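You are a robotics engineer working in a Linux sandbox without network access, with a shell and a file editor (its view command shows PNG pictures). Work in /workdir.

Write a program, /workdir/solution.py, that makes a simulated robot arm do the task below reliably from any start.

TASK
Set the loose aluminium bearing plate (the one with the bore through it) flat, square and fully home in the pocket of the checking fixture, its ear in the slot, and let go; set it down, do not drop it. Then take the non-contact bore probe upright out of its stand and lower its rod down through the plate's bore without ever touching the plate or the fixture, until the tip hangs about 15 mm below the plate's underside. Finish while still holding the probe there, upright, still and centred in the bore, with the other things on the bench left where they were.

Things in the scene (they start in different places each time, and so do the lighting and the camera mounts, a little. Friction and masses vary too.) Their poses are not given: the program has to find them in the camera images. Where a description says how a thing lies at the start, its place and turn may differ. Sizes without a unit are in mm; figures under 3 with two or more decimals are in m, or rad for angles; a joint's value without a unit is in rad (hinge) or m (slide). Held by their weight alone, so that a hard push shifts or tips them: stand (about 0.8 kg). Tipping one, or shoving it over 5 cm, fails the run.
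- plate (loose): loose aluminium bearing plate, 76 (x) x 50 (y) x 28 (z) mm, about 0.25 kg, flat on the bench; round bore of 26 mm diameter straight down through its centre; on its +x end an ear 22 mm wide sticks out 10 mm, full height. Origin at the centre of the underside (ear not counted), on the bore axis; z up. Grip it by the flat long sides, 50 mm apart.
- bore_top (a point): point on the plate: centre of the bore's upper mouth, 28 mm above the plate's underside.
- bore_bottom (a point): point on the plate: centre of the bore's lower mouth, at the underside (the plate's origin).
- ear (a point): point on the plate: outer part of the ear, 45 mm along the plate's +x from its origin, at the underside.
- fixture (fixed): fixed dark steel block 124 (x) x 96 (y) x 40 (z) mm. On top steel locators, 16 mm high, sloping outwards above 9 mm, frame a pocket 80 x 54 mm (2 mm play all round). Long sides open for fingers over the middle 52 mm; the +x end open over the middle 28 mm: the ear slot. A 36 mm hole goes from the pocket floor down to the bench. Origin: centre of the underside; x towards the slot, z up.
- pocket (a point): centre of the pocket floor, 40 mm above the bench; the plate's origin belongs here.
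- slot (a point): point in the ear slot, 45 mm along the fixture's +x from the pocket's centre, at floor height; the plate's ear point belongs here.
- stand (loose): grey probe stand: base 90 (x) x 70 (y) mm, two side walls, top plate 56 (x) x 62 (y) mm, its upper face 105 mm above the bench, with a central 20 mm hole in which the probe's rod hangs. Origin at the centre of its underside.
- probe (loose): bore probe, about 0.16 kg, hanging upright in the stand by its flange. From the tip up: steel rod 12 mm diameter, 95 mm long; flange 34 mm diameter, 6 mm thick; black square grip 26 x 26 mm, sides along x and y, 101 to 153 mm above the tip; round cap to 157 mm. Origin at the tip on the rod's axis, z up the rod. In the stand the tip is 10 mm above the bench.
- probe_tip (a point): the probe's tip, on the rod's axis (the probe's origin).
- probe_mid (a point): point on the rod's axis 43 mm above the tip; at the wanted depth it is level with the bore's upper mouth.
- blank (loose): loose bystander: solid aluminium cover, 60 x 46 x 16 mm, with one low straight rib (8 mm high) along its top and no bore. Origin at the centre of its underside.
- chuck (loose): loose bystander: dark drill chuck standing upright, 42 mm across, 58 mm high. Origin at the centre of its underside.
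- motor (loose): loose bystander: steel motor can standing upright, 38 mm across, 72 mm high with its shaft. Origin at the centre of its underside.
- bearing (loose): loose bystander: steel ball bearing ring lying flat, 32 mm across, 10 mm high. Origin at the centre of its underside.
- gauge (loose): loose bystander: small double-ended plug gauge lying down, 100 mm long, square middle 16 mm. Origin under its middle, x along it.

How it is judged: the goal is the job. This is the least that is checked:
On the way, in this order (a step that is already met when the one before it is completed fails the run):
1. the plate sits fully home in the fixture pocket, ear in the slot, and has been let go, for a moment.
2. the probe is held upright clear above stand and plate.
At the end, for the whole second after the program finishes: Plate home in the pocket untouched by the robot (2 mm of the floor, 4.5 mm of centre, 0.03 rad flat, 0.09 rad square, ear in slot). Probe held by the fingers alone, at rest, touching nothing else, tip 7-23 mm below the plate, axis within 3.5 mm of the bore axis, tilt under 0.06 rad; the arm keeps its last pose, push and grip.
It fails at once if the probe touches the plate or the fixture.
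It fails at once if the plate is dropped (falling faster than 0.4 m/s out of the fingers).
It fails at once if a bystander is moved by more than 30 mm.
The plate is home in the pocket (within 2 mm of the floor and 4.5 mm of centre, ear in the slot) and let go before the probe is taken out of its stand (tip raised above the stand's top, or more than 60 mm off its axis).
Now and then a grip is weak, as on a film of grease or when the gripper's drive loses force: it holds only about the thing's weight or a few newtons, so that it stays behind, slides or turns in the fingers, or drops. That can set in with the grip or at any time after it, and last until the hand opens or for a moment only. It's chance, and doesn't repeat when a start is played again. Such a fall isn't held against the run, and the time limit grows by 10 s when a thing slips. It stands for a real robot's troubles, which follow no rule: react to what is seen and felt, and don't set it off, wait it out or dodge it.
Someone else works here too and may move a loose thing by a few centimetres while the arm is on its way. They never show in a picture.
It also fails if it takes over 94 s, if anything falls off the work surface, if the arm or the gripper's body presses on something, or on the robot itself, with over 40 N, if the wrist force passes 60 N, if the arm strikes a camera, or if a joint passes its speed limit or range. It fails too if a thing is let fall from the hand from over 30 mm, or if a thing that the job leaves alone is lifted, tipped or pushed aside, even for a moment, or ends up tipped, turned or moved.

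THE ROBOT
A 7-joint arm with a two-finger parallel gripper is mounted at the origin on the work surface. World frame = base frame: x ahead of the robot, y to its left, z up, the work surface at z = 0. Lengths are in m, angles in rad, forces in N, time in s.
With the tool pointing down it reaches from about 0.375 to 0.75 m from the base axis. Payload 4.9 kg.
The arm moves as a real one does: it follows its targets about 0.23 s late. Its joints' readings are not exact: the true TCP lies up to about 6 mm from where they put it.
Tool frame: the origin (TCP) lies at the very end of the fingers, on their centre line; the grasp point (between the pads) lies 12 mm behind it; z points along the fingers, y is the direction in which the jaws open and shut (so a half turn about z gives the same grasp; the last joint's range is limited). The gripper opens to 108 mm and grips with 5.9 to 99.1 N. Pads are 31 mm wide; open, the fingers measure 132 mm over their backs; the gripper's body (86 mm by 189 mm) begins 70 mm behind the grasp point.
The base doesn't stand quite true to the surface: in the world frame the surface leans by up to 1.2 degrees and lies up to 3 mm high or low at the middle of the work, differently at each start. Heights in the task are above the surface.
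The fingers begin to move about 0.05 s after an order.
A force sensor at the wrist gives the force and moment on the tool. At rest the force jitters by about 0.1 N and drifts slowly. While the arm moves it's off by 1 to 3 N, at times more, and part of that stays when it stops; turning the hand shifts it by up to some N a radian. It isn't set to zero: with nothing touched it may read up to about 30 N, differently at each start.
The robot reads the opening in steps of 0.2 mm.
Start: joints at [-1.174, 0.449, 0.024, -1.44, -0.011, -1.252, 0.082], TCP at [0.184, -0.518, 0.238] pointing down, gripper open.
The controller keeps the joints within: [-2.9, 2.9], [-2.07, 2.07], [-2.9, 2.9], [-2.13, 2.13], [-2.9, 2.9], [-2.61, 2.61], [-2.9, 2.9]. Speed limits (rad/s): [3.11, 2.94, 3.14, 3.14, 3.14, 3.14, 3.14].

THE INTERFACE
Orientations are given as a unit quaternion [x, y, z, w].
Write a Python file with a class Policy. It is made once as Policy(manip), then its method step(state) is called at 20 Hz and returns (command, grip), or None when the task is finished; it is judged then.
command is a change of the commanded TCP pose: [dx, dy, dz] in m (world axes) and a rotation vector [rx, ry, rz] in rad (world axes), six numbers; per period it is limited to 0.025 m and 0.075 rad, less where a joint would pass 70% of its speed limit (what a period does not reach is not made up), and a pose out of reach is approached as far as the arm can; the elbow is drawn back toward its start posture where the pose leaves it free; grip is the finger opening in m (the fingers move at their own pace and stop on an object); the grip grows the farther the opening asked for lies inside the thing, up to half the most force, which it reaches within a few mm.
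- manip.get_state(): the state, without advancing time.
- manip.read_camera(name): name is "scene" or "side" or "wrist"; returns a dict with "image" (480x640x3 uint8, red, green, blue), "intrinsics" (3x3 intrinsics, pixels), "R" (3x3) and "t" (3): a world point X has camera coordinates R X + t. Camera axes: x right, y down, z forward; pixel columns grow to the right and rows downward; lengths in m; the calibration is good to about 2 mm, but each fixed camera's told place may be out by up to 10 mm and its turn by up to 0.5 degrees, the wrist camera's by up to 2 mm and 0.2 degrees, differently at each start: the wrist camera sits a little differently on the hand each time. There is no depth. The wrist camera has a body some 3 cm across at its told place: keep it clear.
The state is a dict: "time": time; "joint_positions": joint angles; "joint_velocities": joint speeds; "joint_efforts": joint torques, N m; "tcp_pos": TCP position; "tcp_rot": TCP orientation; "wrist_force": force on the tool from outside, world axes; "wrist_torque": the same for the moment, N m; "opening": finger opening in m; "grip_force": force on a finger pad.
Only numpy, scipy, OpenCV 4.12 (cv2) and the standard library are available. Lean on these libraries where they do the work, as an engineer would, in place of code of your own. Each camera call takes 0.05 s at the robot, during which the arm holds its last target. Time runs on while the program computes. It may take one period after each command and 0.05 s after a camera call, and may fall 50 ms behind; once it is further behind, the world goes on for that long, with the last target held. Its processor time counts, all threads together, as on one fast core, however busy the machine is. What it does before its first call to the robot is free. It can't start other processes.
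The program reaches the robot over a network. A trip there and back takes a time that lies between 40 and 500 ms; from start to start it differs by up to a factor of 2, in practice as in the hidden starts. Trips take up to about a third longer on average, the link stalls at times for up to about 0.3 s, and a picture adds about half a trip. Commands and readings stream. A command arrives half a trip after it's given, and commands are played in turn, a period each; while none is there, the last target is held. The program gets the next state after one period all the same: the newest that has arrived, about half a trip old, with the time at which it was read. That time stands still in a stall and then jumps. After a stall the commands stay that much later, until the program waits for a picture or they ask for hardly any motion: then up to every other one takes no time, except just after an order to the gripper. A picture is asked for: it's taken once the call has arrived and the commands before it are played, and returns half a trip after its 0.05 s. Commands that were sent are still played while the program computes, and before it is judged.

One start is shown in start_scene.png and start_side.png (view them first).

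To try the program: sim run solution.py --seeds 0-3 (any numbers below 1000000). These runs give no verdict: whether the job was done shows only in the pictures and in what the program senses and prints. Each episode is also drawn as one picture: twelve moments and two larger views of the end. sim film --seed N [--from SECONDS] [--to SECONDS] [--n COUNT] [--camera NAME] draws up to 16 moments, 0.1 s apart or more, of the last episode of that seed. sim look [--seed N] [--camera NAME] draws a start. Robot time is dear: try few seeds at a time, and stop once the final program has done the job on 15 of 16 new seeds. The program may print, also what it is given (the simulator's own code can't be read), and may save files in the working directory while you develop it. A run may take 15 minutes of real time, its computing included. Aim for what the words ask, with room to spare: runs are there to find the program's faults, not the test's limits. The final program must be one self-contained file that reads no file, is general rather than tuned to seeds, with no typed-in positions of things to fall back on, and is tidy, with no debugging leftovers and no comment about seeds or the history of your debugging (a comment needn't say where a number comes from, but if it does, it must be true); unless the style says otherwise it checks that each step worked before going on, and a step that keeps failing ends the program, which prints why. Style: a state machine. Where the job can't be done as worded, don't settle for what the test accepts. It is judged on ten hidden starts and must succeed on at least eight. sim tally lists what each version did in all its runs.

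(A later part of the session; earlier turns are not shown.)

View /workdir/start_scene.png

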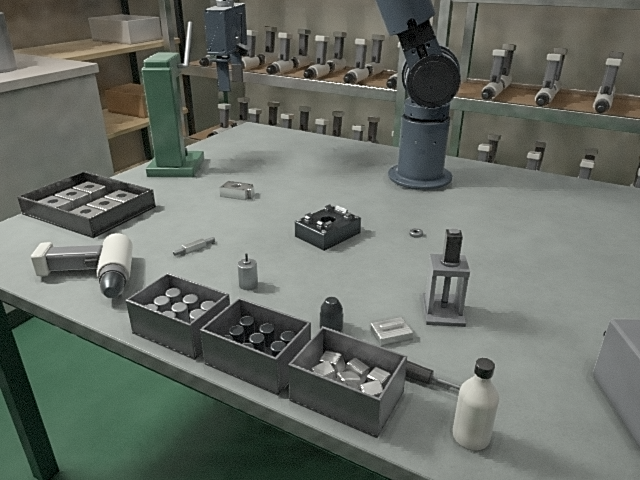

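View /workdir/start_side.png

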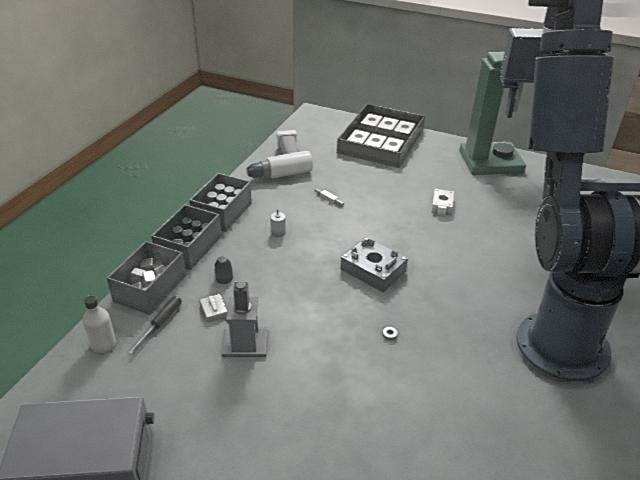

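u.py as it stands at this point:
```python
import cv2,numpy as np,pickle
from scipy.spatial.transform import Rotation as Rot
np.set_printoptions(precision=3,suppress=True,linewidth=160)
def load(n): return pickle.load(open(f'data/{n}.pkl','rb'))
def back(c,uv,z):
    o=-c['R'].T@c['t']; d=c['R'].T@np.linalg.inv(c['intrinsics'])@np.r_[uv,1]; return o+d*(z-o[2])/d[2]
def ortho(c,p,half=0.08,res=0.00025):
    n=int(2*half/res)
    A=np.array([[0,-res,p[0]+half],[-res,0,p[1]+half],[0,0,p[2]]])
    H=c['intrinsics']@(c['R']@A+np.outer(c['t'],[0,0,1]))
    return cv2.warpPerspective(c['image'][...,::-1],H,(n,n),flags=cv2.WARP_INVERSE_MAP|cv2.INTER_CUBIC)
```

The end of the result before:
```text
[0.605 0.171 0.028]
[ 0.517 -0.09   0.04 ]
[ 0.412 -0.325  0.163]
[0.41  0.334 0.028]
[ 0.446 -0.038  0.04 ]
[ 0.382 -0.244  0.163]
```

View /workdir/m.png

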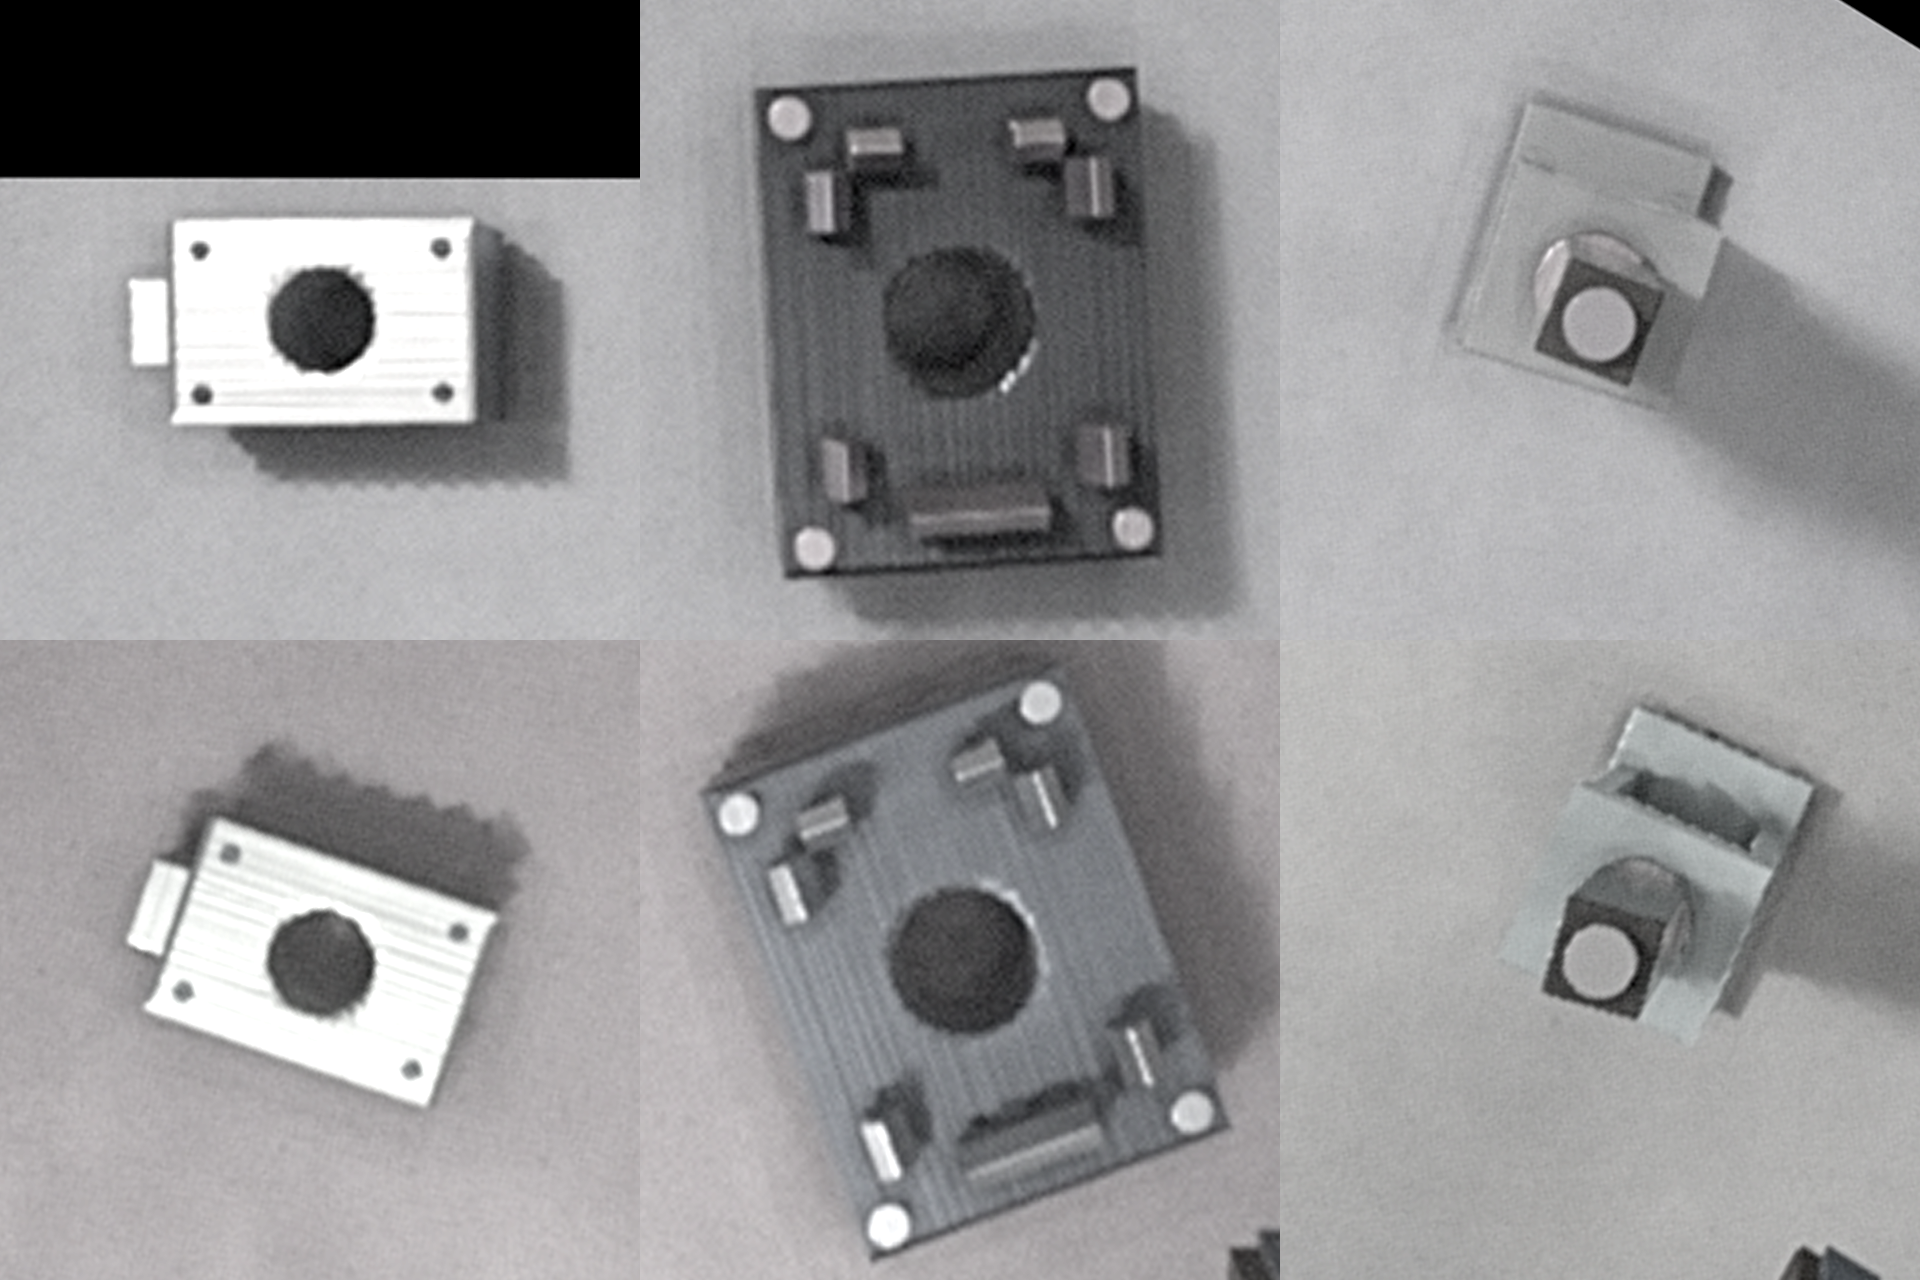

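```bash
cd /workdir; cat > vis.py <<'E'
import cv2
import numpy as np
from scipy.spatial.transform import Rotation

cv2.setNumThreads(1)

MM = 1e-3
UP = np.array([0.0, 0.0, 1.0])


# ---------------------------------------------------------------- poses (4x4 matrices)

def pose(pos=(0, 0, 0), rotvec=(0, 0, 0)):
    T = np.eye(4)
    T[:3, :3] = Rotation.from_rotvec(rotvec).as_matrix()
    T[:3, 3] = pos
    return T


def inv(T):
    return np.linalg.inv(T)


def apply(T, points):
    return np.asarray(points) @ T[:3, :3].T + T[:3, 3]


def rotvec_of(T):
    return Rotation.from_matrix(T[:3, :3]).as_rotvec()


def yaw_of(T):
    return np.arctan2(T[1, 0], T[0, 0])


def wrap(angle):
    return (angle + np.pi) % (2 * np.pi) - np.pi


def angle_between(a, b):
    return np.arctan2(np.linalg.norm(np.cross(a, b)), np.dot(a, b))


# ---------------------------------------------------------------- edge models (sizes in mm)
# An edge sample is a row: point (3), tangent (3), polarity. Outlines run anticlockwise
# seen from above; polarity is +1 if the inside is brighter, -1 if darker, 0 if unknown.

def line(a, b, polarity=0, step=2.0):
    a, b = np.array(a, float), np.array(b, float)
    length = np.linalg.norm(b - a)
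    n = max(2, round(length / step))
    points = a + np.outer((np.arange(n) + 0.5) / n, b - a)
    return np.c_[points * MM, np.tile((b - a) / length, (n, 1)), np.full(n, polarity)]


def outline(corners, z, polarity=0, step=2.0):
    ends = zip(corners, corners[1:] + corners[:1])
    return np.vstack([line((*a, z), (*b, z), polarity, step) for a, b in ends])


def rectangle(x, y, z, polarity=0, step=2.0):
    return outline([(x, y), (-x, y), (-x, -y), (x, -y)], z, polarity, step)


def circle(x, y, z, radius, polarity=0, n=32):
    a = np.arange(n) * 2 * np.pi / n
    points = np.c_[x + radius * np.cos(a), y + radius * np.sin(a), np.full(n, z)]
    return np.c_[points * MM, -np.sin(a), np.cos(a), np.zeros(n), np.full(n, polarity)]


def box(x0, x1, y0, y1, z0, z1):
    return np.array([[x0, y0, z0], [x1, y1, z1]]) * MM


def hidden(points, eye, boxes):
    """Which points lie behind one of the axis-aligned boxes, seen from the eye."""
    ray = points - eye
    ray[np.abs(ray) < 1e-9] = 1e-9
    result = np.zeros(len(points), bool)
    for low, high in boxes:
        a, b = (low - eye) / ray, (high - eye) / ray
        enter, leave = np.minimum(a, b).max(1), np.maximum(a, b).min(1)
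        result |= (enter < leave) & (enter < 1) & (leave > 0)
    return result


class Model:
    """A thing's edges, the boxes that hide them, and the round mark it is first spotted by."""

    def __init__(self, edges, solids, mark):
        self.edges = np.vstack(edges)
        self.solids = solids
        self.mark_height, self.mark_radius, self.mark_polarity = mark[0] * MM, mark[1] * MM, mark[2]

    def seen_from(self, eye):
        return self.edges[~hidden(self.edges[:, :3], eye, self.solids)]


CORNERS = [(1, 1), (-1, 1), (-1, -1), (1, -1)]

PLATE = Model(
    [outline([(38, 11), (48, 11), (48, -11), (38, -11), (38, -25), (-38, -25), (-38, 25), (38, 25)], 28),
     circle(0, 0, 28, 13.3, -1, 40)]
    + [circle(30 * i, 18 * j, 28, 2.3, -1, 12) for i, j in CORNERS],
    [box(-37, 37, -24, 24, 0, 27)], (28, 13.3, -1))

FIXTURE = Model(
    [rectangle(62, 48, 40, 0, 4.0), circle(0, 0, 40, 18.3, -1, 32)]
    + [circle(54 * i, 40 * j, 42, 5.2, 1, 20) for i, j in CORNERS],
    [box(-61, 61, -47, 47, 0, 39)], (40, 18.3, -1))

PROBE = Model(
    [rectangle(13, 13, 153, -1, 1.5), circle(0, 0, 157, 9.3, 1, 40)],
    [], (157, 9.3, 1))


# ---------------------------------------------------------------- pictures

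class View:
    """One wrist picture with its calibration and the hand as it was at that moment."""

    def __init__(self, picture, mount, opening):
        self.K = picture["intrinsics"]
        self.from_world = np.eye(4)
        self.from_world[:3, :3], self.from_world[:3, 3] = picture["R"], picture["t"]
        camera = inv(self.from_world)
        self.eye = camera[:3, 3]
        self.tool = camera @ inv(mount)
        grey = cv2.cvtColor(picture["image"], cv2.COLOR_RGB2GRAY).astype(np.float32)
        self.image = cv2.GaussianBlur(np.log(grey + 30), (0, 0), 0.9)
        self.gradient = np.dstack([cv2.Sobel(self.image, cv2.CV_32F, 1, 0, scale=0.125),
                                   cv2.Sobel(self.image, cv2.CV_32F, 0, 1, scale=0.125)])
        gap = opening / 2 / MM
        self.hand = [box(-19, 19, gap - 2, gap + 16, -85, 3), box(-19, 19, -gap - 16, -gap + 2, -85, 3),
                     box(-47, 47, -100, 100, -160, -78), box(-47, 47, 50, 100, -85, -66)]

    def project(self, points):
        p = apply(self.from_world, points) @ self.K.T
        return p[..., :2] / np.maximum(p[..., 2:], 1e-3)

    def shows(self, points):
        u, v = self.project(points).T
        to_tool = inv(self.tool)
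        covered = hidden(apply(to_tool, points), apply(to_tool, self.eye), self.hand)
        return (u > 5) & (u < 634) & (v > 5) & (v < 474) & ~covered

    def pixels_and_normals(self, T, edges):
        """Where the edge samples appear, and the image direction towards their inside."""
        at = self.project(apply(T, edges[:, :3]))
        along = self.project(apply(T, edges[:, :3] + 1e-4 * edges[:, 3:6])) - at
        along /= np.linalg.norm(along, axis=1, keepdims=True) + 1e-12
        return at, np.c_[along[:, 1], -along[:, 0]]

    def visible_edges(self, model, T):
        edges = model.seen_from(apply(inv(T), self.eye))
        return edges[self.shows(apply(T, edges[:, :3]))]


def sample(image, pixels):
    return cv2.remap(image, pixels.astype(np.float32), None, cv2.INTER_LINEAR, borderMode=cv2.BORDER_REPLICATE)


def signed(values, polarity):
    return np.where(polarity == 0, np.abs(values), values * polarity)


EDGE_CONTRAST = 0.012  # least step in log brightness per pixel that counts as an edge


def agreement(view, T, edges):
    """For each sample, up to 1 if the picture has an edge of the right direction there."""
    at, normal = view.pixels_and_normals(T, edges)
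    g = sample(view.gradient, at[None])[0]
    across = signed((g * normal).sum(1), edges[:, 6])
    return across * np.abs(across) / ((g * g).sum(1) + EDGE_CONTRAST ** 2)


def score(model, T, views):
    """Mean agreement of the model's visible edges; a thing mostly out of sight scores low."""
    values = [agreement(view, T, edges) for view in views if len(edges := view.visible_edges(model, T))]
    if not values:
        return 0.0
    values = np.concatenate(values)
    return values.sum() / max(len(values), 0.5 * len(model.edges))


def match_edges(view, T, edges, reach):
    """Offset in pixels along each sample's normal to the best edge within reach, and its weight."""
    at, normal = view.pixels_and_normals(T, edges)
    steps = np.arange(-reach - 0.5, reach + 0.51, 0.5)
    g = sample(view.gradient, at[:, None] + steps[None, :, None] * normal[:, None])
    across = signed((g * normal[:, None]).sum(2), edges[:, 6:7])
    middle = across[:, 1:-1]
    peak = (middle >= across[:, :-2]) & (middle > across[:, 2:]) & (middle > 0.8 * np.linalg.norm(g[:, 1:-1], axis=2))
    merit = np.where(peak, middle, 0) * np.exp(-(steps[1:-1] / reach) ** 2)
    rows, best = np.arange(len(at)), merit.argmax(1) + 1
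    before, top, after = across[rows, best - 1], across[rows, best], across[rows, best + 1]
    offset = steps[best] + 0.25 * (before - after) / np.minimum(before - 2 * top + after, -1e-9)
    found = merit.max(1) > 0.5 * EDGE_CONTRAST
    return at, normal, np.where(found, offset, 0), found * top ** 2 / (top ** 2 + 4 * EDGE_CONTRAST ** 2)


def fit(model, T, views, spread, prior=None, reaches=(6, 4, 3, 2, 2)):
    """Robust Gauss-Newton fit of the pose to the edges in the views.

    spread: how far the pose may lie from the prior, along and about the thing's own axes.
    """
    prior = T if prior is None else prior
    stiffness = 1 / np.square(spread)
    nudges = [pose(d[:3], d[3:]) for d in 1e-5 * np.eye(6)]
    for reach in reaches:
        off = inv(prior) @ T
        H, b = np.diag(stiffness), -stiffness * np.r_[off[:3, 3], rotvec_of(off)]
        for view in views:
            edges = view.visible_edges(model, T)
            if len(edges) == 0:
                continue
            at, normal, offset, weight = match_edges(view, T, edges, reach)
            J = np.stack([((view.project(apply(T @ nudge, edges[:, :3])) - at) * normal).sum(1)
                          for nudge in nudges], 1) / 1e-5
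            weight = weight / (1 + (2 * offset / reach) ** 2) ** 2
            H += J.T @ (J * weight[:, None])
            b += J.T @ (weight * offset)
        d = np.linalg.solve(H, b)
        T = T @ pose(d[:3], d[3:])
    return T


def marks(model, view, height, count):
    """Likeliest places of the model's round mark, from the view warped onto the mark's plane."""
    z = height + model.mark_height
    cell = model.mark_radius / 9
    corners = np.array([[0, 0, 1], [640, 0, 1], [640, 400, 1], [0, 400, 1]])
    rays = corners @ np.linalg.inv(view.K).T @ view.from_world[:3, :3]
    ground = view.eye + rays * ((z - view.eye[2]) / np.minimum(rays[:, 2:], -0.3))
    low, high = ground[:, :2].min(0), ground[:, :2].max(0)
    plane = np.array([[cell, 0, low[0]], [0, cell, low[1]], [0, 0, z], [0, 0, 1]])
    flat = cv2.warpPerspective(view.image, view.K @ view.from_world[:3] @ plane,
                               tuple(int(n) for n in (high - low) / cell),
                               flags=cv2.INTER_LINEAR | cv2.WARP_INVERSE_MAP, borderMode=cv2.BORDER_REPLICATE)
    gx, gy = (cv2.Sobel(flat, cv2.CV_32F, *order, scale=0.125) for order in ((1, 0), (0, 1)))
    size = np.sqrt(gx * gx + gy * gy + EDGE_CONTRAST ** 2)
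    y, x = np.mgrid[-11:12, -11:12]
    radius = np.hypot(x, y) + 1e-6
    ring = -model.mark_polarity * np.exp(-(radius - 9) ** 2) / radius
    response = cv2.filter2D(gx / size, -1, ring * x) + cv2.filter2D(gy / size, -1, ring * y)
    rows, cols = np.nonzero((response == cv2.dilate(response, np.ones((9, 9)))) & (response > 20))
    best = np.argsort(-response[rows, cols])[:count]
    return [np.r_[low + cell * np.array([cols[i], rows[i]]), height] for i in best]


ON_BENCH = np.array([0.02, 0.02, 0.004, 0.005, 0.005, 0.3])


def detect(model, view, height, count=4):
    """Scored poses of upright things like the model with their origin at the given height."""
    yaws = np.arange(0, 2 * np.pi, np.pi / 45)
    turns = Rotation.from_rotvec(np.outer(yaws, UP)).as_matrix()
    edges = model.seen_from(UP)[::2]
    turned = np.vstack([np.c_[edges[:, :3] @ R.T, edges[:, 3:6] @ R.T, edges[:, 6]] for R in turns])
    found = []
    for place in marks(model, view, height, count):
        merit = agreement(view, pose(place), turned).reshape(len(yaws), -1).mean(1)
        T = fit(model, pose(place, yaws[merit.argmax()] * UP), [view], ON_BENCH, reaches=(4, 3, 2))
        found.append((score(model, T, [view]), T))
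    return sorted(found, key=lambda item: -item[0])
E
cat >> u.py <<'E'
def draw(img,view,model,T,col=(0,255,0),s=1):
    e=view.visible_edges(model,T)
    if len(e)==0: return
    at,n=view.pixels_and_normals(T,e)
    for p in at: cv2.circle(img,tuple(int(round(16*((x+.5)*s-.5))) for x in p),10,col,-1,cv2.LINE_AA,4)
E
cat > t1.py <<'E'
from u import *
from vis import *
import time
mount=pose([.08383,.022,-.18985],[-0.2138,-0.2134,1.561])
rows=[]
for i in range(4):
    P,_=load(f's_{i}');row=[]
    for c in P[:2:-1]:
        v=View(c,mount,0.1074);img=c['image'][...,::-1].copy()
        for nm,m,h,col in (('pl',PLATE,0,(0,255,0)),('fx',FIXTURE,0,(0,0,255)),('pr',PROBE,.01,(255,255,0))):
            t=time.process_time();f=detect(m,v,h);t=time.process_time()-t
            print(i,nm,round(t,3),[round(float(s),2) for s,_ in f], (f[0][1][:3,3]*1e3,round(yaw_of(f[0][1]),3)) if f and f[0][0]>.4 else '')
            if f and f[0][0]>.4: draw(img,v,m,f[0][1],col)
        row.append(img)
    rows.append(np.hstack(row))
cv2.imwrite('m.png',np.vstack(rows))
E
OMP_NUM_THREADS=1 python3 t1.py
```

```text
0 pl 0.247 [0.96, 0.15, 0.0, 0.0] (array([409.888, 333.23 ,   2.064]), np.float64(1.242))
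0 fx 0.186 [0.38, 0.21, 0.0, 0.0] 
0 pr 0.304 [0.62, 0.49, 0.45, 0.0] (array([415.962, 203.797,  14.726]), np.float64(0.296))
0 pl 0.216 [0.36, 0.33, 0.23, 0.0] 
0 fx 0.141 [0.89, 0.33, 0.32, 0.11] (array([446.304, -38.941,   1.922]), np.float64(0.352))
0 pr 0.209 [0.73, 0.08, 0.0, -0.05] (array([437.133, 118.228,  10.3  ]), np.float64(-2.878))
0 pl 0.323 [0.45, 0.37, 0.37, 0.0] (array([491.451, -45.208,  -0.724]), np.float64(1.832))
0 fx 0.188 [0.95, 0.38, 0.25, 0.0] (array([446.551, -39.47 ,   3.208]), np.float64(-2.793))
0 pr 0.292 [0.45, 0.13, 0.0, 0.0] (array([ 429.539, -149.276,    7.92 ]), np.float64(-2.824))
1 pl 0.249 [0.98, 0.46, 0.42, 0.0] (array([527.999, 311.213,   0.126]), np.float64(-0.399))
1 fx 0.186 [0.96, 0.24, 0.23, 0.22] (array([574.231,  -2.017,   0.072]), np.float64(-0.336))
1 pr 0.315 [0.78, 0.45, 0.3, 0.0] (array([408.878, 185.366,  12.005]), np.float64(-2.366))
1 pl 0.24 [0.43, 0.42, 0.29, 0.0] (array([526.431,   7.167,   0.997]), np.float64(0.998))
1 fx 0.146 [0.91, 0.24, 0.23, 0.11] (array([573.236,  -1.751,  -0.294]), np.float64(2.802))
1 pr 0.209 [0.44, 0.35, 0.11, 0.0] (array([551.015, 198.444,   9.983]), np.float64(-1.309))
1 pl 0.305 [0.12, 0.0, 0.0, 0.0] 
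1 fx 0.181 [0.22, 0.21, 0.07, 0.0] 
1 pr 0.293 [0.97, 0.0, 0.0, 0.0] (array([ 498.199, -324.425,    7.715]), np.float64(-1.456))
2 pl 0.251 [0.95, 0.31, 0.08, 0.03] (array([604.252, 170.868,   0.553]), np.float64(1.582))
2 fx 0.182 [0.23, 0.22, 0.12, 0.0] 
2 pr 0.285 [0.71, 0.0, 0.0, 0.0] (array([420.524, 194.143,  14.613]), np.float64(-3.085))
2 pl 0.233 [0.97, 0.39, 0.38, 0.37] (array([604.445, 169.918,   1.724]), np.float64(1.581))
2 fx 0.135 [0.95, 0.2, 0.17, 0.06] (array([516.441, -89.8  ,  -2.724]), np.float64(0.058))
2 pr 0.212 [0.62, 0.3, 0.0, 0.0] (array([442.985, 103.775,  11.578]), np.float64(-0.102))
2 pl 0.321 [0.43, 0.33, 0.0, 0.0] (array([514.257, -79.497,  -0.18 ]), np.float64(0.068))
2 fx 0.211 [0.95, 0.31, 0.3, 0.23] (array([516.775, -91.042,  -0.207]), np.float64(-3.078))
2 pr 0.309 [0.97, 0.32, 0.22, 0.0] (array([ 410.167, -325.024,    2.367]), np.float64(2.76))
3 pl 0.257 [0.96, 0.43, 0.36, 0.0] (array([467.926, 252.548,  -0.518]), np.float64(3.122))
3 fx 0.195 [0.94, 0.3, 0.03, 0.02] (array([586.39 ,  45.953,   0.037]), np.float64(2.807))
3 pr 0.297 [0.07, 0.0, 0.0, 0.0] 
3 pl 0.244 [0.96, 0.32, 0.3, 0.0] (array([467.491, 253.832,   1.931]), np.float64(3.124))
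3 fx 0.136 [0.93, 0.18, 0.02, 0.0] (array([585.767,  46.924,  -0.053]), np.float64(-0.334))
3 pr 0.203 [0.22, 0.0, 0.0, 0.0] 
3 pl 0.324 [0.34, 0.25, 0.0, 0.0] 
3 fx 0.2 [0.4, 0.24, 0.17, 0.1] (array([ 356.35 , -222.396,    0.965]), np.float64(2.794))
3 pr 0.326 [0.96, 0.37, 0.29, 0.0] (array([ 381.813, -244.015,    4.001]), np.float64(-0.284))
```

```bash
cd /workdir; cat > ctl0.py <<'E'

def hand_pose(pos, yaw, normal=UP):
    swing = np.cross(UP, normal)
    return pose(pos, swing) @ pose(rotvec=yaw * UP) @ pose(rotvec=(np.pi, 0, 0))

def to_polar(T):
    x, y, z = T[:3, 3]
    axis = -T[:3, 2]
    swing = np.cross(UP, axis)
    swing *= angle_between(UP, axis) / (np.linalg.norm(swing) + 1e-12)
    az = np.arctan2(y, x)
    return np.array([np.hypot(x, y), az, z, wrap(yaw_of(pose(rotvec=-swing) @ T) - az), swing[0], swing[1]])

def from_polar(c):
    r, az, z, twist, sx, sy = c
    return pose((r * np.cos(az), r * np.sin(az), z), (sx, sy, 0)) @ pose(rotvec=(az + twist) * UP) @ pose(rotvec=(np.pi, 0, 0))

import pickle, os
np.set_printoptions(precision=3,suppress=True,linewidth=160)
class Policy:
    def __init__(s,m):
        s.m=m; s.g=s.run(); s.log=[]; s.pics=[]
    def step(s,st):
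        s.st=st; s.log.append(dict(st,target=getattr(s,'T',None)))
        r=next(s.g,None)
        if r is None: pickle.dump((s.pics,s.log),open(f'data/a_{len(os.listdir("data"))}.pkl','wb'))
        return r
    def look(s,tag):
        c=s.m.read_camera('wrist'); c['tag']=tag; c['st']=s.m.get_state(); s.pics.append(c)
        return View(c,s.mount,s.st['opening'])
    def to(s,T):
        d=np.r_[T[:3,3]-s.T[:3,3],rotvec_of(T@inv(s.T))]; s.T=T
        return d,s.grip
    def wait(s,n):
        for i in range(n): yield np.zeros(6),s.grip
    def move(s,T,v=0.35,w=1.2,settle=12):
        a,b=to_polar(s.T),to_polar(T)
        n=int(max(np.linalg.norm(T[:3,3]-s.T[:3,3])/v,abs(b[1]+b[3]-a[1]-a[3])/w,0.3)*1.5*20)
        for u in np.arange(1,n+1)/n: yield s.to(from_polar(a+(b-a)*(3*u*u-2*u**3)))
        yield from s.wait(settle)
        print('  t %.1f'%s.st['time'],'err',(s.st['tcp_pos']-T[:3,3])*1e3,'q7',round(s.st['joint_positions'][6],2),'twist',round(b[3],2),'F',s.st['wrist_force'],'op',s.st['opening'],s.st['grip_force'])
    def run(s):
        s.T=pose(s.st['tcp_pos'],Rotation.from_quat(s.st['tcp_rot']).as_rotvec()); s.grip=0.108
        s.mount=pose([.08383,.022,-.18985],[-0.2138,-0.2134,1.561])
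        best={}
        for az in (-0.55,0,0.55):
            yield from s.move(from_polar([0.55,az,0.39,0,0,0]),settle=6)
            v=s.look('survey')
            for m,h in ((PLATE,0),(FIXTURE,0),(PROBE,.01)):
                f=detect(m,v,h)
                if f and f[0][0]>best.get(m,(0,))[0]: best[m]=f[0]
        P,F,B=(best[m][1] for m in (PLATE,FIXTURE,PROBE))
        if abs(wrap(yaw_of(F)))>1.57: F=F@pose(rotvec=np.pi*UP)
        FL=pose(rotvec=(np.pi,0,0))
        def rep(n,m,T,vs): print(n,round(score(m,T,vs),2),T[:3,3]*1e3,round(yaw_of(T),4),T[:2,2])
        SP=np.array([.02,.02,.01,.02,.02,.3])
        for z in (0.14,0.05):
            yield from s.move(P@pose((0,0,z))@FL); v=s.look('plate'); P=fit(PLATE,P,[v],ON_BENCH); rep('P',PLATE,P,[v]); rep(' free',PLATE,fit(PLATE,P,[v],SP),[v])
        yield from s.move(P@pose((0.002,0,0.007))@FL,v=.1); v=s.look('plate_low'); rep('P',PLATE,fit(PLATE,P,[v],SP),[v])
        s.grip=0.035
        for i in range(8):
            yield from s.wait(3); print(s.st['time'],s.st['opening'],s.st['grip_force'],s.st['wrist_force'])
        v=s.look('gripped');P=fit(PLATE,P,[v],SP); H=inv(v.tool)@P; rep('H',PLATE,H,[v])
        yield from s.move(pose((0,0,.085))@s.T,v=.15); v=s.look('lifted'); H=inv(v.tool)@fit(PLATE,v.tool@H,[v],SP); rep('H',PLATE,H,[v])
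        yield from s.move(F@pose((-.06,0,.14))@inv(H),v=.25); v1=s.look('fix'); F=fit(FIXTURE,F,[v1],SP,reaches=(8,6,4,3,2,2)); rep('F',FIXTURE,F,[v1])
        yield from s.move(F@pose((0,0,.075))@inv(H),v=.15); v=s.look('fix2'); rep('F',FIXTURE,fit(FIXTURE,F,[v],SP),[v]); F=fit(FIXTURE,F,[v1,v],SP); rep('F',FIXTURE,F,[v])
        yield from s.move(F@pose((0,0,.044))@inv(H),v=.04)
        f0=s.st['wrist_force']
        for i in range(80):
            yield s.to(pose((0,0,-.00015))@s.T)
            f=s.st['wrist_force']-f0
            if i%2==0 or f[2]>1: print(i,round(s.T[2,3]*1e3,2),round(s.st['tcp_pos'][2]*1e3,2),f)
            if f[2]>6: break
        for i in range(5):
            yield from s.wait(3); print(round(s.T[2,3]*1e3,2),round(s.st['tcp_pos'][2]*1e3,2),s.st['wrist_force']-f0)
        s.look('placed'); s.grip=0.07; yield from s.wait(12)
        yield from s.move(pose((0,0,.08))@s.T,v=.15); v=s.look('released'); P=fit(PLATE,F@pose((0,0,.04)),[v],SP); rep('P',PLATE,P,[v]);F=fit(FIXTURE,F,[v],SP); rep('F',FIXTURE,F,[v])
        yield from s.move(pose((0,0,.13))@s.T,v=.3,settle=0)
        az=np.arctan2(B[1,3],B[0,3]); B=B@pose(rotvec=UP*np.pi/2*round(wrap(az-yaw_of(B))/(np.pi/2)))
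        s.grip=.08
        for z in (0.25,0.175):
            yield from s.move(B@pose((0,0,z))@FL); v=s.look('probe'); B=fit(PROBE,B,[v],ON_BENCH,reaches=(10,8,6,4,3,2,2)); rep('B',PROBE,B,[v])
        yield from s.move(B@pose((0,0,.11))@FL,v=.1); v=s.look('probe_low');rep('B',PROBE,fit(PROBE,B,[v],ON_BENCH),[v])
        s.grip=0.01; yield from s.wait(20); v=s.look('probe_grip'); B=fit(PROBE,B,[v],ON_BENCH); H=inv(v.tool)@B; rep('H',PROBE,H,[v])
        yield from s.move(pose((0,0,.135))@s.T,v=.12); v=s.look('probe_up')
        yield from s.move(hand_pose(P[:3,3]+[0,0,.11+.1],np.arctan2(P[1,3],P[0,3])),v=.25); v=s.look('over'); P=fit(PLATE,P,[v],ON_BENCH);rep('P',PLATE,P,[v])
        for z in (.04,.012,-.015):
            yield from s.move(hand_pose(P[:3,3]+[0,0,.11+z],np.arctan2(P[1,3],P[0,3])),v=.05); v=s.look('in');rep('P',PLATE,fit(PLATE,P,[v],ON_BENCH),[v])
E
cat vis.py ctl0.py > p2.py; sim run p2.py --seeds 3; ls data
```

```text
seed 3: stopped at 41.98 s: the force at the wrist passed 60 N (41.98 s, 0.6 s of it while the program computed)
  peaks (forces smoothed over 0.04 s; joint_speed as a share of its limit): {'wrist_N': 60.2, 'joint_speed': 0.43}; upsets: ['plate was moved 25 mm at 7.2 s']
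  printed:
      t 2.0 err [-2.311 -4.068 -1.443] q7 0.15 twist 0.0 F [3.005 0.125 0.141] op 0.10744000000000001 0.0
      t 4.0 err [-0.068 -6.15  -0.25 ] q7 0.18 twist 0.0 F [2.014 0.905 0.278] op 0.10744000000000001 0.0
      t 5.9 err [ 3.047 -4.975 -0.313] q7 0.19 twist 0.0 F [ 1.05   0.798 -0.171] op 0.10744000000000001 0.0
      t 8.2 err [-0.293  0.052  1.053] q7 -1.07 twist 1.3 F [ 1.327 -1.165 -0.048] op 0.10744000000000001 0.0
    P 0.21 [603.    169.735  -1.848] 1.5718 [-0.     0.004]
     free 0.22 [602.763 169.303  -4.901] 1.583 [-0.001  0.006]
      t 9.4 err [ 0.196 -0.112  1.875] q7 -1.1 twist 1.3 F [ 1.211 -1.128  0.2  ] op 0.10744000000000001 0.0
    P 0.21 [604.154 170.086  -1.996] 1.6135 [-0.     0.004]
     free 0.21 [604.118 170.101  -2.043] 1.6138 [0.    0.003]
      t 10.8 err [-0.119 -0.261  0.62 ] q7 -1.16 twist 1.34 F [ 1.668 -1.148  0.04 ] op 0.10744000000000001 0.0
    P 0.09 [604.024 170.127  -1.647] 1.6036 [-0.     0.003]
    11.1833 0.10727 0.0 [ 1.611 -0.988  0.109]
    11.35 0.09010000000000001 0.0 [ 1.459 -1.083  0.008]
    11.4833 0.07259 0.10670983465388417 [-0.091 -2.202 -0.278]
    11.65 0.051000000000000004 48.78748473233827 [ 2.057 -0.699  1.191]
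    11.8 0.051000000000000004 47.9475905977597 [ 1.044 -1.296  0.969]
    11.9333 0.051000000000000004 47.94770340737159 [ 0.943 -1.509  1.381]
    12.0917 0.051000000000000004 47.94974718024605 [ 1.115 -1.336  1.469]
    12.25 0.051000000000000004 47.95051333530864 [ 1.384 -1.326  1.56 ]
    H 0.0 [-1.88  -2.671  9.294] 0.0471 [0.001 0.001]
      t 13.9 err [-0.183 -0.249 -0.778] q7 -1.21 twist 1.34 F [ 1.524 -1.11  -2.783] op 0.051000000000000004 47.95843103296647
    H 0.0 [-3.986 -5.632 11.143] 0.1016 [0.001 0.   ]
      t 16.6 err [ 1.138  0.92  -0.179] q7 -0.44 twist 0.37 F [ 1.804 -0.105 -2.839] op 0.051000000000000004 47.958314701972995
    F 0.65 [517.595 -91.224  -2.85 ] 0.0578 [-0.021  0.011]
      t 18.4 err [ 0.328 -0.275  0.869] q7 -0.35 twist 0.34 F [ 2.091 -0.207 -2.407] op 0.051000000000000004 47.96119645125145
    F 0.57 [517.918 -91.446  -2.75 ] 0.0616 [-0.026  0.009]
    F 0.58 [517.724 -91.419  -2.789] 0.0591 [-0.023  0.014]
      t 20.3 err [ 0.383 -0.382  1.432] q7 -0.32 twist 0.34 F [-4.711  2.209 21.474] op 0.04981000000000001 49.15576972067356
    0 52.37 53.8 [-0.24   0.096  1.156]
    2 52.07 53.59 [ 0.144 -0.115 -0.913]
    4 51.77 53.49 [-0.121  0.06   0.406]
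    6 51.47 53.43 [-0.393 -0.108  0.215]
    8 51.17 53.22 [-0.612 -0.14   0.362]
    9 51.02 53.03 [-0.874  0.067  2.117]
    10 50.87 52.9 [-0.549 -0.008  0.844]
    12 50.57 52.66 [-0.693 -0.21   0.51 ]
    14 50.27 52.35 [-1.076 -0.165  1.201]
    15 50.12 52.25 [-1.147 -0.183  1.454]
    16 49.97 52.1 [-1.354 -0.233  1.663]
    17 49.82 52.01 [-1.429 -0.098  1.919]
    18 49.67 51.87 [-1.542 -0.187  1.95 ]
    19 49.52 51.74 [-1.739 -0.088  2.167]
    20 49.37 51.61 [-1.852 -0.032  2.341]
    21 49.22 51.52 [-1.927 -0.194  2.431]
    22 49.07 51.4 [-2.05  -0.175  2.655]
    23 48.92 51.25 [-2.158 -0.229  2.566]
    24 48.77 51.15 [-2.339 -0.213  2.712]
    25 48.62 51.05 [-2.495 -0.261  2.568]
    26 48.47 50.91 [-2.676 -0.159  2.724]
    27 48.32 50.78 [-2.572 -0.151  2.935]
    28 48.17 50.71 [-2.792 -0.084  2.832]
    29 48.02 50.59 [-2.852 -0.025  2.933]
    30 47.87 50.48 [-2.798 -0.062  2.764]
    31 47.72 50.33 [-3.049 -0.25   2.751]
    32 47.57 50.24 [-3.139 -0.133  2.813]
    33 47.42 50.15 [-3.278  0.003  2.647]
    34 47.27 50.03 [-3.28   0.039  2.718]
    35 47.12 49.92 [-3.375 -0.19   2.697]
    36 46.97 49.87 [-3.578 -0.144  2.587]
    37 46.82 49.71 [-3.697 -0.148  2.734]
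    38 46.67 49.54 [-3.785 -0.154  2.754]
    39 46.52 49.43 [-3.771 -0.083  2.805]
    40 46.37 49.26 [-3.788  0.006  2.681]
    41 46.22 49.09 [-3.935 -0.129  2.853]
    42 46.07 48.92 [-4.008 -0.016  2.72 ]
    43 45.92 48.78 [-3.924 -0.159  2.671]
    44 45.77 48.63 [-4.088 -0.075  2.754]
    45 45.62 48.45 [-3.996 -0.126  2.664]
    46 45.47 48.28 [-4.298 -0.368  2.603]
    47 45.32 48.11 [-4.104 -0.166  2.515]
    48 45.17 48.02 [-4.04  -0.029  2.515]
    49 45.02 47.84 [-4.265 -0.183  2.448]
    50 44.87 47.68 [-4.313 -0.06   2.225]
    51 44.72 47.52 [-4.291 -0.047  2.473]
    52 44.57 47.35 [-4.18  -0.186  2.378]
    53 44.42 47.19 [-4.25  -0.148  2.242]
    54 44.27 47.05 [-4.211 -0.047  2.169]
    55 44.12 46.88 [-4.272 -0.199  2.219]
    56 43.97 46.72 [-4.484 -0.256  2.043]
    57 43.82 46.58 [-4.293 -0.148  2.174]
    58 43.67 46.48 [-4.35  -0.03   2.002]
    59 43.52 46.27 [-4.256 -0.108  1.969]
    60 43.37 46.09 [-4.191 -0.25   1.96 ]
    61 43.22 45.92 [-4.305 -0.248  1.668]
    62 43.07 45.79 [-4.446 -0.096  1.643]
    63 42.92 45.68 [-4.459 -0.274  1.656]
    64 42.77 45.51 [-4.466  0.014  1.729]
    65 42.62 45.35 [-4.536 -0.11   2.343]
    66 42.47 45.22 [-4.898 -0.016  3.632]
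    67 42.32 45.13 [-5.235  0.239  4.902]
    68 42.17 45.08 [-5.618  0.224  6.053]
    42.17 44.94 [-6.996  1.075 11.403]
    42.17 44.76 [-7.232  1.043 12.735]
    42.17 44.69 [-7.617  0.979 13.761]
    42.17 44.61 [-7.558  1.15  15.676]
    42.17 44.58 [-8.58   1.623 18.567]
      t 26.7 err [-0.137  0.135 -0.662] q7 -0.28 twist 0.34 F [1.819 0.278 0.041] op 0.07004 0.0
    P 0.18 [519.96  -95.387  42.576] 0.1955 [-0.027  0.013]
    F 0.74 [517.619 -91.104  -3.223] 0.0592 [-0.025  0.004]
      t 27.6 err [  1.148  -0.199 -62.017] q7 -0.27 twist 0.34 F [ 1.732  0.222 -1.367] op 0.07004 0.0
      t 29.2 err [ 1.29   0.89  -0.029] q7 -0.26 twist 0.28 F [ 2.065  0.391 -0.003] op 0.08007 0.0
    B 0.96 [ 410.24  -325.434    3.452] -0.3781 [-0.001  0.001]
      t 30.4 err [ 0.279 -0.189  1.423] q7 -0.27 twist 0.29 F [ 2.513 -0.024  0.09 ] op 0.08007 0.0
    B 0.0 [ 410.24  -325.434    3.452] -0.3781 [-0.001  0.001]
      t 32.2 err [ 0.164 -0.203  0.639] q7 -0.26 twist 0.29 F [2.423 0.348 0.018] op 0.08007 0.0
    B 0.0 [ 410.24  -325.434    3.452] -0.3781 [-0.001  0.001]
    H 0.0 [ -0.094  -0.066 110.112] 0.0001 [ 0. -0.]
      t 35.9 err [-0.061 -0.156 -0.246] q7 -0.23 twist 0.29 F [ 2.55   0.145 -1.193] op 0.025840000000000002 49.42480802536011
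      t 38.2 err [-0.362 -1.804  0.662] q7 0.1 twist 0.0 F [ 2.036 -0.123 -1.294] op 0.025840000000000002 49.42522466182709
    P 0.4 [523.636 -96.163  48.222] 0.1967 [-0.028  0.012]
      t 40.7 err [-0.104 -0.193  0.229] q7 0.09 twist 0.0 F [ 1.981  0.052 -1.002] op 0.025840000000000002 49.425721764564514
    P 0.37 [523.925 -96.523  49.885] 0.2014 [-0.028  0.012]
seed 3 drawn, picture: /workdir/pics/film_6_3.png
1 run
s_0.pkl
s_1.pkl
s_2.pkl
s_3.pkl
```

```bash
cd /workdir; python3 - <<'E'
s=open('vis.py').read()
s=s.replace('''-85, 3),
                     box(-47, 47, -100, 100, -160, -78), box(-47, 47, 50, 100, -85, -66)]''','''-85, 3)]''')
s=s.replace("(v > 5) & (v < 474) & ~covered","(v > 5) & (v < np.where(u < 450, 386, 350)) & ~covered")
open('vis.py','w').write(s)
s=open('ctl0.py').read()
s=s.replace("s.pics.append(c)\n","s.pics.append(c); pickle.dump(c,open(s.dir+f'/{len(s.pics):02d}.pkl','wb'))\n")
s=s.replace("s.pics=[]\n","s.pics=[]; s.dir=f'data/a_{len(os.listdir(\"data\"))}'; os.mkdir(s.dir)\n")
s=s.replace("        if r is None: pickle.dump((s.pics,s.log),open(f'data/a_{len(os.listdir(\"data\"))}.pkl','wb'))\n","")
s=s.replace("P=fit(PLATE,P,[v],ON_BENCH); rep('P',PLATE,P,[v]); rep(' free'","P=fit(PLATE,detect(PLATE,v,0)[0][1],[v],ON_BENCH); rep('P',PLATE,P,[v]); rep(' free'")
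s=s.replace("if i%2==0 or f[2]>1:","if i%8==0 or f[2]>1:").replace("f[2]>6","f[2]>3")
open('ctl0.py','w').write(s)
E
cat vis.py ctl0.py > p2.py; sim run p2.py --seeds 3; ls data
```

```text
seed 3: ran (43.73 s, 0.78 s of it while the program computed)
  peaks (forces smoothed over 0.04 s; joint_speed as a share of its limit): {'wrist_N': 12.96, 'joint_speed': 0.43}; upsets: ['plate was moved 25 mm at 7.4 s']
  printed:
      t 2.0 err [-2.311 -4.068 -1.443] q7 0.15 twist 0.0 F [3.005 0.125 0.141] op 0.10744000000000001 0.0
      t 4.1 err [-0.115 -5.809 -0.229] q7 0.18 twist 0.0 F [1.858 0.859 0.351] op 0.10744000000000001 0.0
      t 6.0 err [ 2.687 -4.517 -0.284] q7 0.19 twist 0.0 F [0.99  0.028 0.229] op 0.10744000000000001 0.0
      t 8.3 err [-0.453  0.03   1.199] q7 -1.07 twist 1.3 F [ 1.472 -1.21   0.032] op 0.10744000000000001 0.0
    P 0.95 [591.303 190.916  -0.313] 1.5792 [ 0.003 -0.004]
     free 0.96 [590.634 192.06   -0.959] 1.5755 [ 0.025 -0.045]
      t 9.6 err [ 0.467 -0.506  1.76 ] q7 -1.08 twist 1.27 F [ 1.402 -0.937  0.189] op 0.10744000000000001 0.0
    P 0.9 [591.83  191.009   0.132] 1.5823 [ 0.001 -0.008]
     free 0.9 [591.748 191.359   0.328] 1.5809 [ 0.005 -0.019]
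      t 11.0 err [-0.23  -0.301  0.553] q7 -1.11 twist 1.27 F [ 1.434 -1.143  0.255] op 0.10744000000000001 0.0
    P 0.86 [592.02  191.838   0.296] 1.5787 [ 0.002 -0.03 ]
    11.3917 0.10659 0.0 [ 1.424 -1.245  0.165]
    11.525 0.09214 0.0 [ 1.472 -1.114  0.021]
    11.6917 0.07038 0.0 [ 1.386 -1.042  0.037]
    11.8333 0.051680000000000004 0.0 [ 1.351 -1.208 -0.004]
    11.975 0.04981000000000001 49.38910089433193 [ 1.054 -1.208  0.561]
    12.1167 0.04981000000000001 49.390243515372276 [ 1.041 -1.104  0.83 ]
    12.2917 0.04981000000000001 49.39209312200546 [ 1.375 -1.03   0.788]
    12.4333 0.04981000000000001 49.39365595579147 [ 1.566 -0.953  0.83 ]
    H 0.0 [-1.129 -0.965  8.149] 0.0119 [-0.028  0.013]
      t 14.1 err [-0.195 -0.247 -0.656] q7 -1.16 twist 1.27 F [ 1.307 -0.964 -2.74 ] op 0.04981000000000001 49.366639852523804
    H 0.0 [-1.083 -0.825  8.148] 0.0088 [-0.03   0.011]
      t 16.8 err [ 0.858  0.743 -0.09 ] q7 -0.32 twist 0.27 F [ 1.908  0.059 -2.829] op 0.04981000000000001 49.36674490571022
    F 0.78 [517.394 -90.969  -2.738] 0.0595 [-0.013  0.002]
      t 18.6 err [ 0.322 -0.259  0.774] q7 -0.24 twist 0.24 F [ 2.085  0.071 -2.618] op 0.04981000000000001 49.3669393658638
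    F 0.66 [517.646 -91.123  -2.931] 0.0606 [-0.018  0.002]
    F 0.66 [517.382 -91.052  -2.8  ] 0.0597 [-0.012  0.003]
      t 20.5 err [-0.162 -0.196 -0.168] q7 -0.21 twist 0.24 F [ 1.786  0.143 -2.63 ] op 0.04981000000000001 49.366542398929596
    0 49.19 49.06 [ 0.162 -0.058  0.065]
    8 47.99 49.05 [ 0.11   0.055 -0.063]
    16 46.79 47.93 [ 0.057 -0.206  0.067]
    24 45.59 46.93 [ 0.016 -0.026  1.01 ]
    25 45.44 46.82 [-0.689  0.073  4.074]
    45.44 46.59 [-2.02   0.441 10.791]
    45.44 46.5 [-2.653  0.759 14.099]
    45.44 46.49 [-3.018  0.948 15.132]
    45.44 46.47 [-3.132  0.874 15.164]
    45.44 46.47 [-2.991  0.854 15.298]
      t 24.8 err [-0.175 -0.18  -0.596] q7 -0.17 twist 0.24 F [ 2.063 -0.005  0.074] op 0.07004 0.0
    P 0.96 [518.559 -91.691  40.417] 0.0618 [-0.04  -0.012]
    F 0.84 [517.242 -90.93   -3.134] 0.062 [-0.013 -0.002]
      t 25.6 err [  1.04   -0.222 -61.483] q7 -0.16 twist 0.24 F [1.967 0.241 0.46 ] op 0.07004 0.0
      t 27.3 err [ 1.134  1.019 -0.117] q7 -0.26 twist 0.28 F [2.125 0.282 0.022] op 0.08007 0.0
    B 0.96 [ 410.283 -325.424    3.313] -0.3798 [-0.001  0.001]
      t 28.6 err [ 0.265 -0.209  1.413] q7 -0.26 twist 0.29 F [2.335 0.401 0.102] op 0.08007 0.0
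    B 0.96 [ 409.586 -325.1      0.713] -0.3757 [-0.002  0.001]
      t 30.3 err [ 0.187 -0.195  0.581] q7 -0.26 twist 0.3 F [2.352 0.07  0.372] op 0.08007 0.0
    B 0.86 [ 409.705 -325.324    1.727] -0.3738 [-0.002  0.001]
    H 0.0 [ -1.357  -0.407 110.514] 0.0444 [0. 0.]
      t 34.0 err [-0.068 -0.141 -0.229] q7 -0.23 twist 0.3 F [ 2.298  0.373 -1.419] op 0.025840000000000002 49.42374408245087
      t 36.3 err [-0.241 -1.286  0.639] q7 0.11 twist 0.0 F [ 1.85   0.158 -1.064] op 0.025840000000000002 49.42286968231201
    P 0.87 [518.287 -91.581  40.983] 0.0622 [-0.043 -0.014]
      t 38.8 err [ 0.045 -0.194  0.479] q7 0.09 twist 0.0 F [ 2.238  0.122 -0.984] op 0.025840000000000002 49.423035979270935
    P 0.78 [518.456 -92.052  41.922] 0.0631 [-0.043 -0.014]
      t 40.5 err [ 0.047 -0.212  0.408] q7 0.08 twist 0.0 F [ 1.892  0.038 -1.225] op 0.025840000000000002 49.42282855510712
    P 0.76 [518.508 -92.068  41.282] 0.0609 [-0.043 -0.014]
      t 42.2 err [ 0.051 -0.216  0.434] q7 0.07 twist 0.0 F [ 2.106  0.075 -1.069] op 0.025840000000000002 49.42294657230377
    P 0.75 [518.476 -92.173  40.518] 0.0627 [-0.043 -0.014]
seed 3 drawn, picture: /workdir/pics/film_7_3.png
1 run
a_4
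s_0.pkl
s_1.pkl
s_2.pkl
s_3.pkl
```

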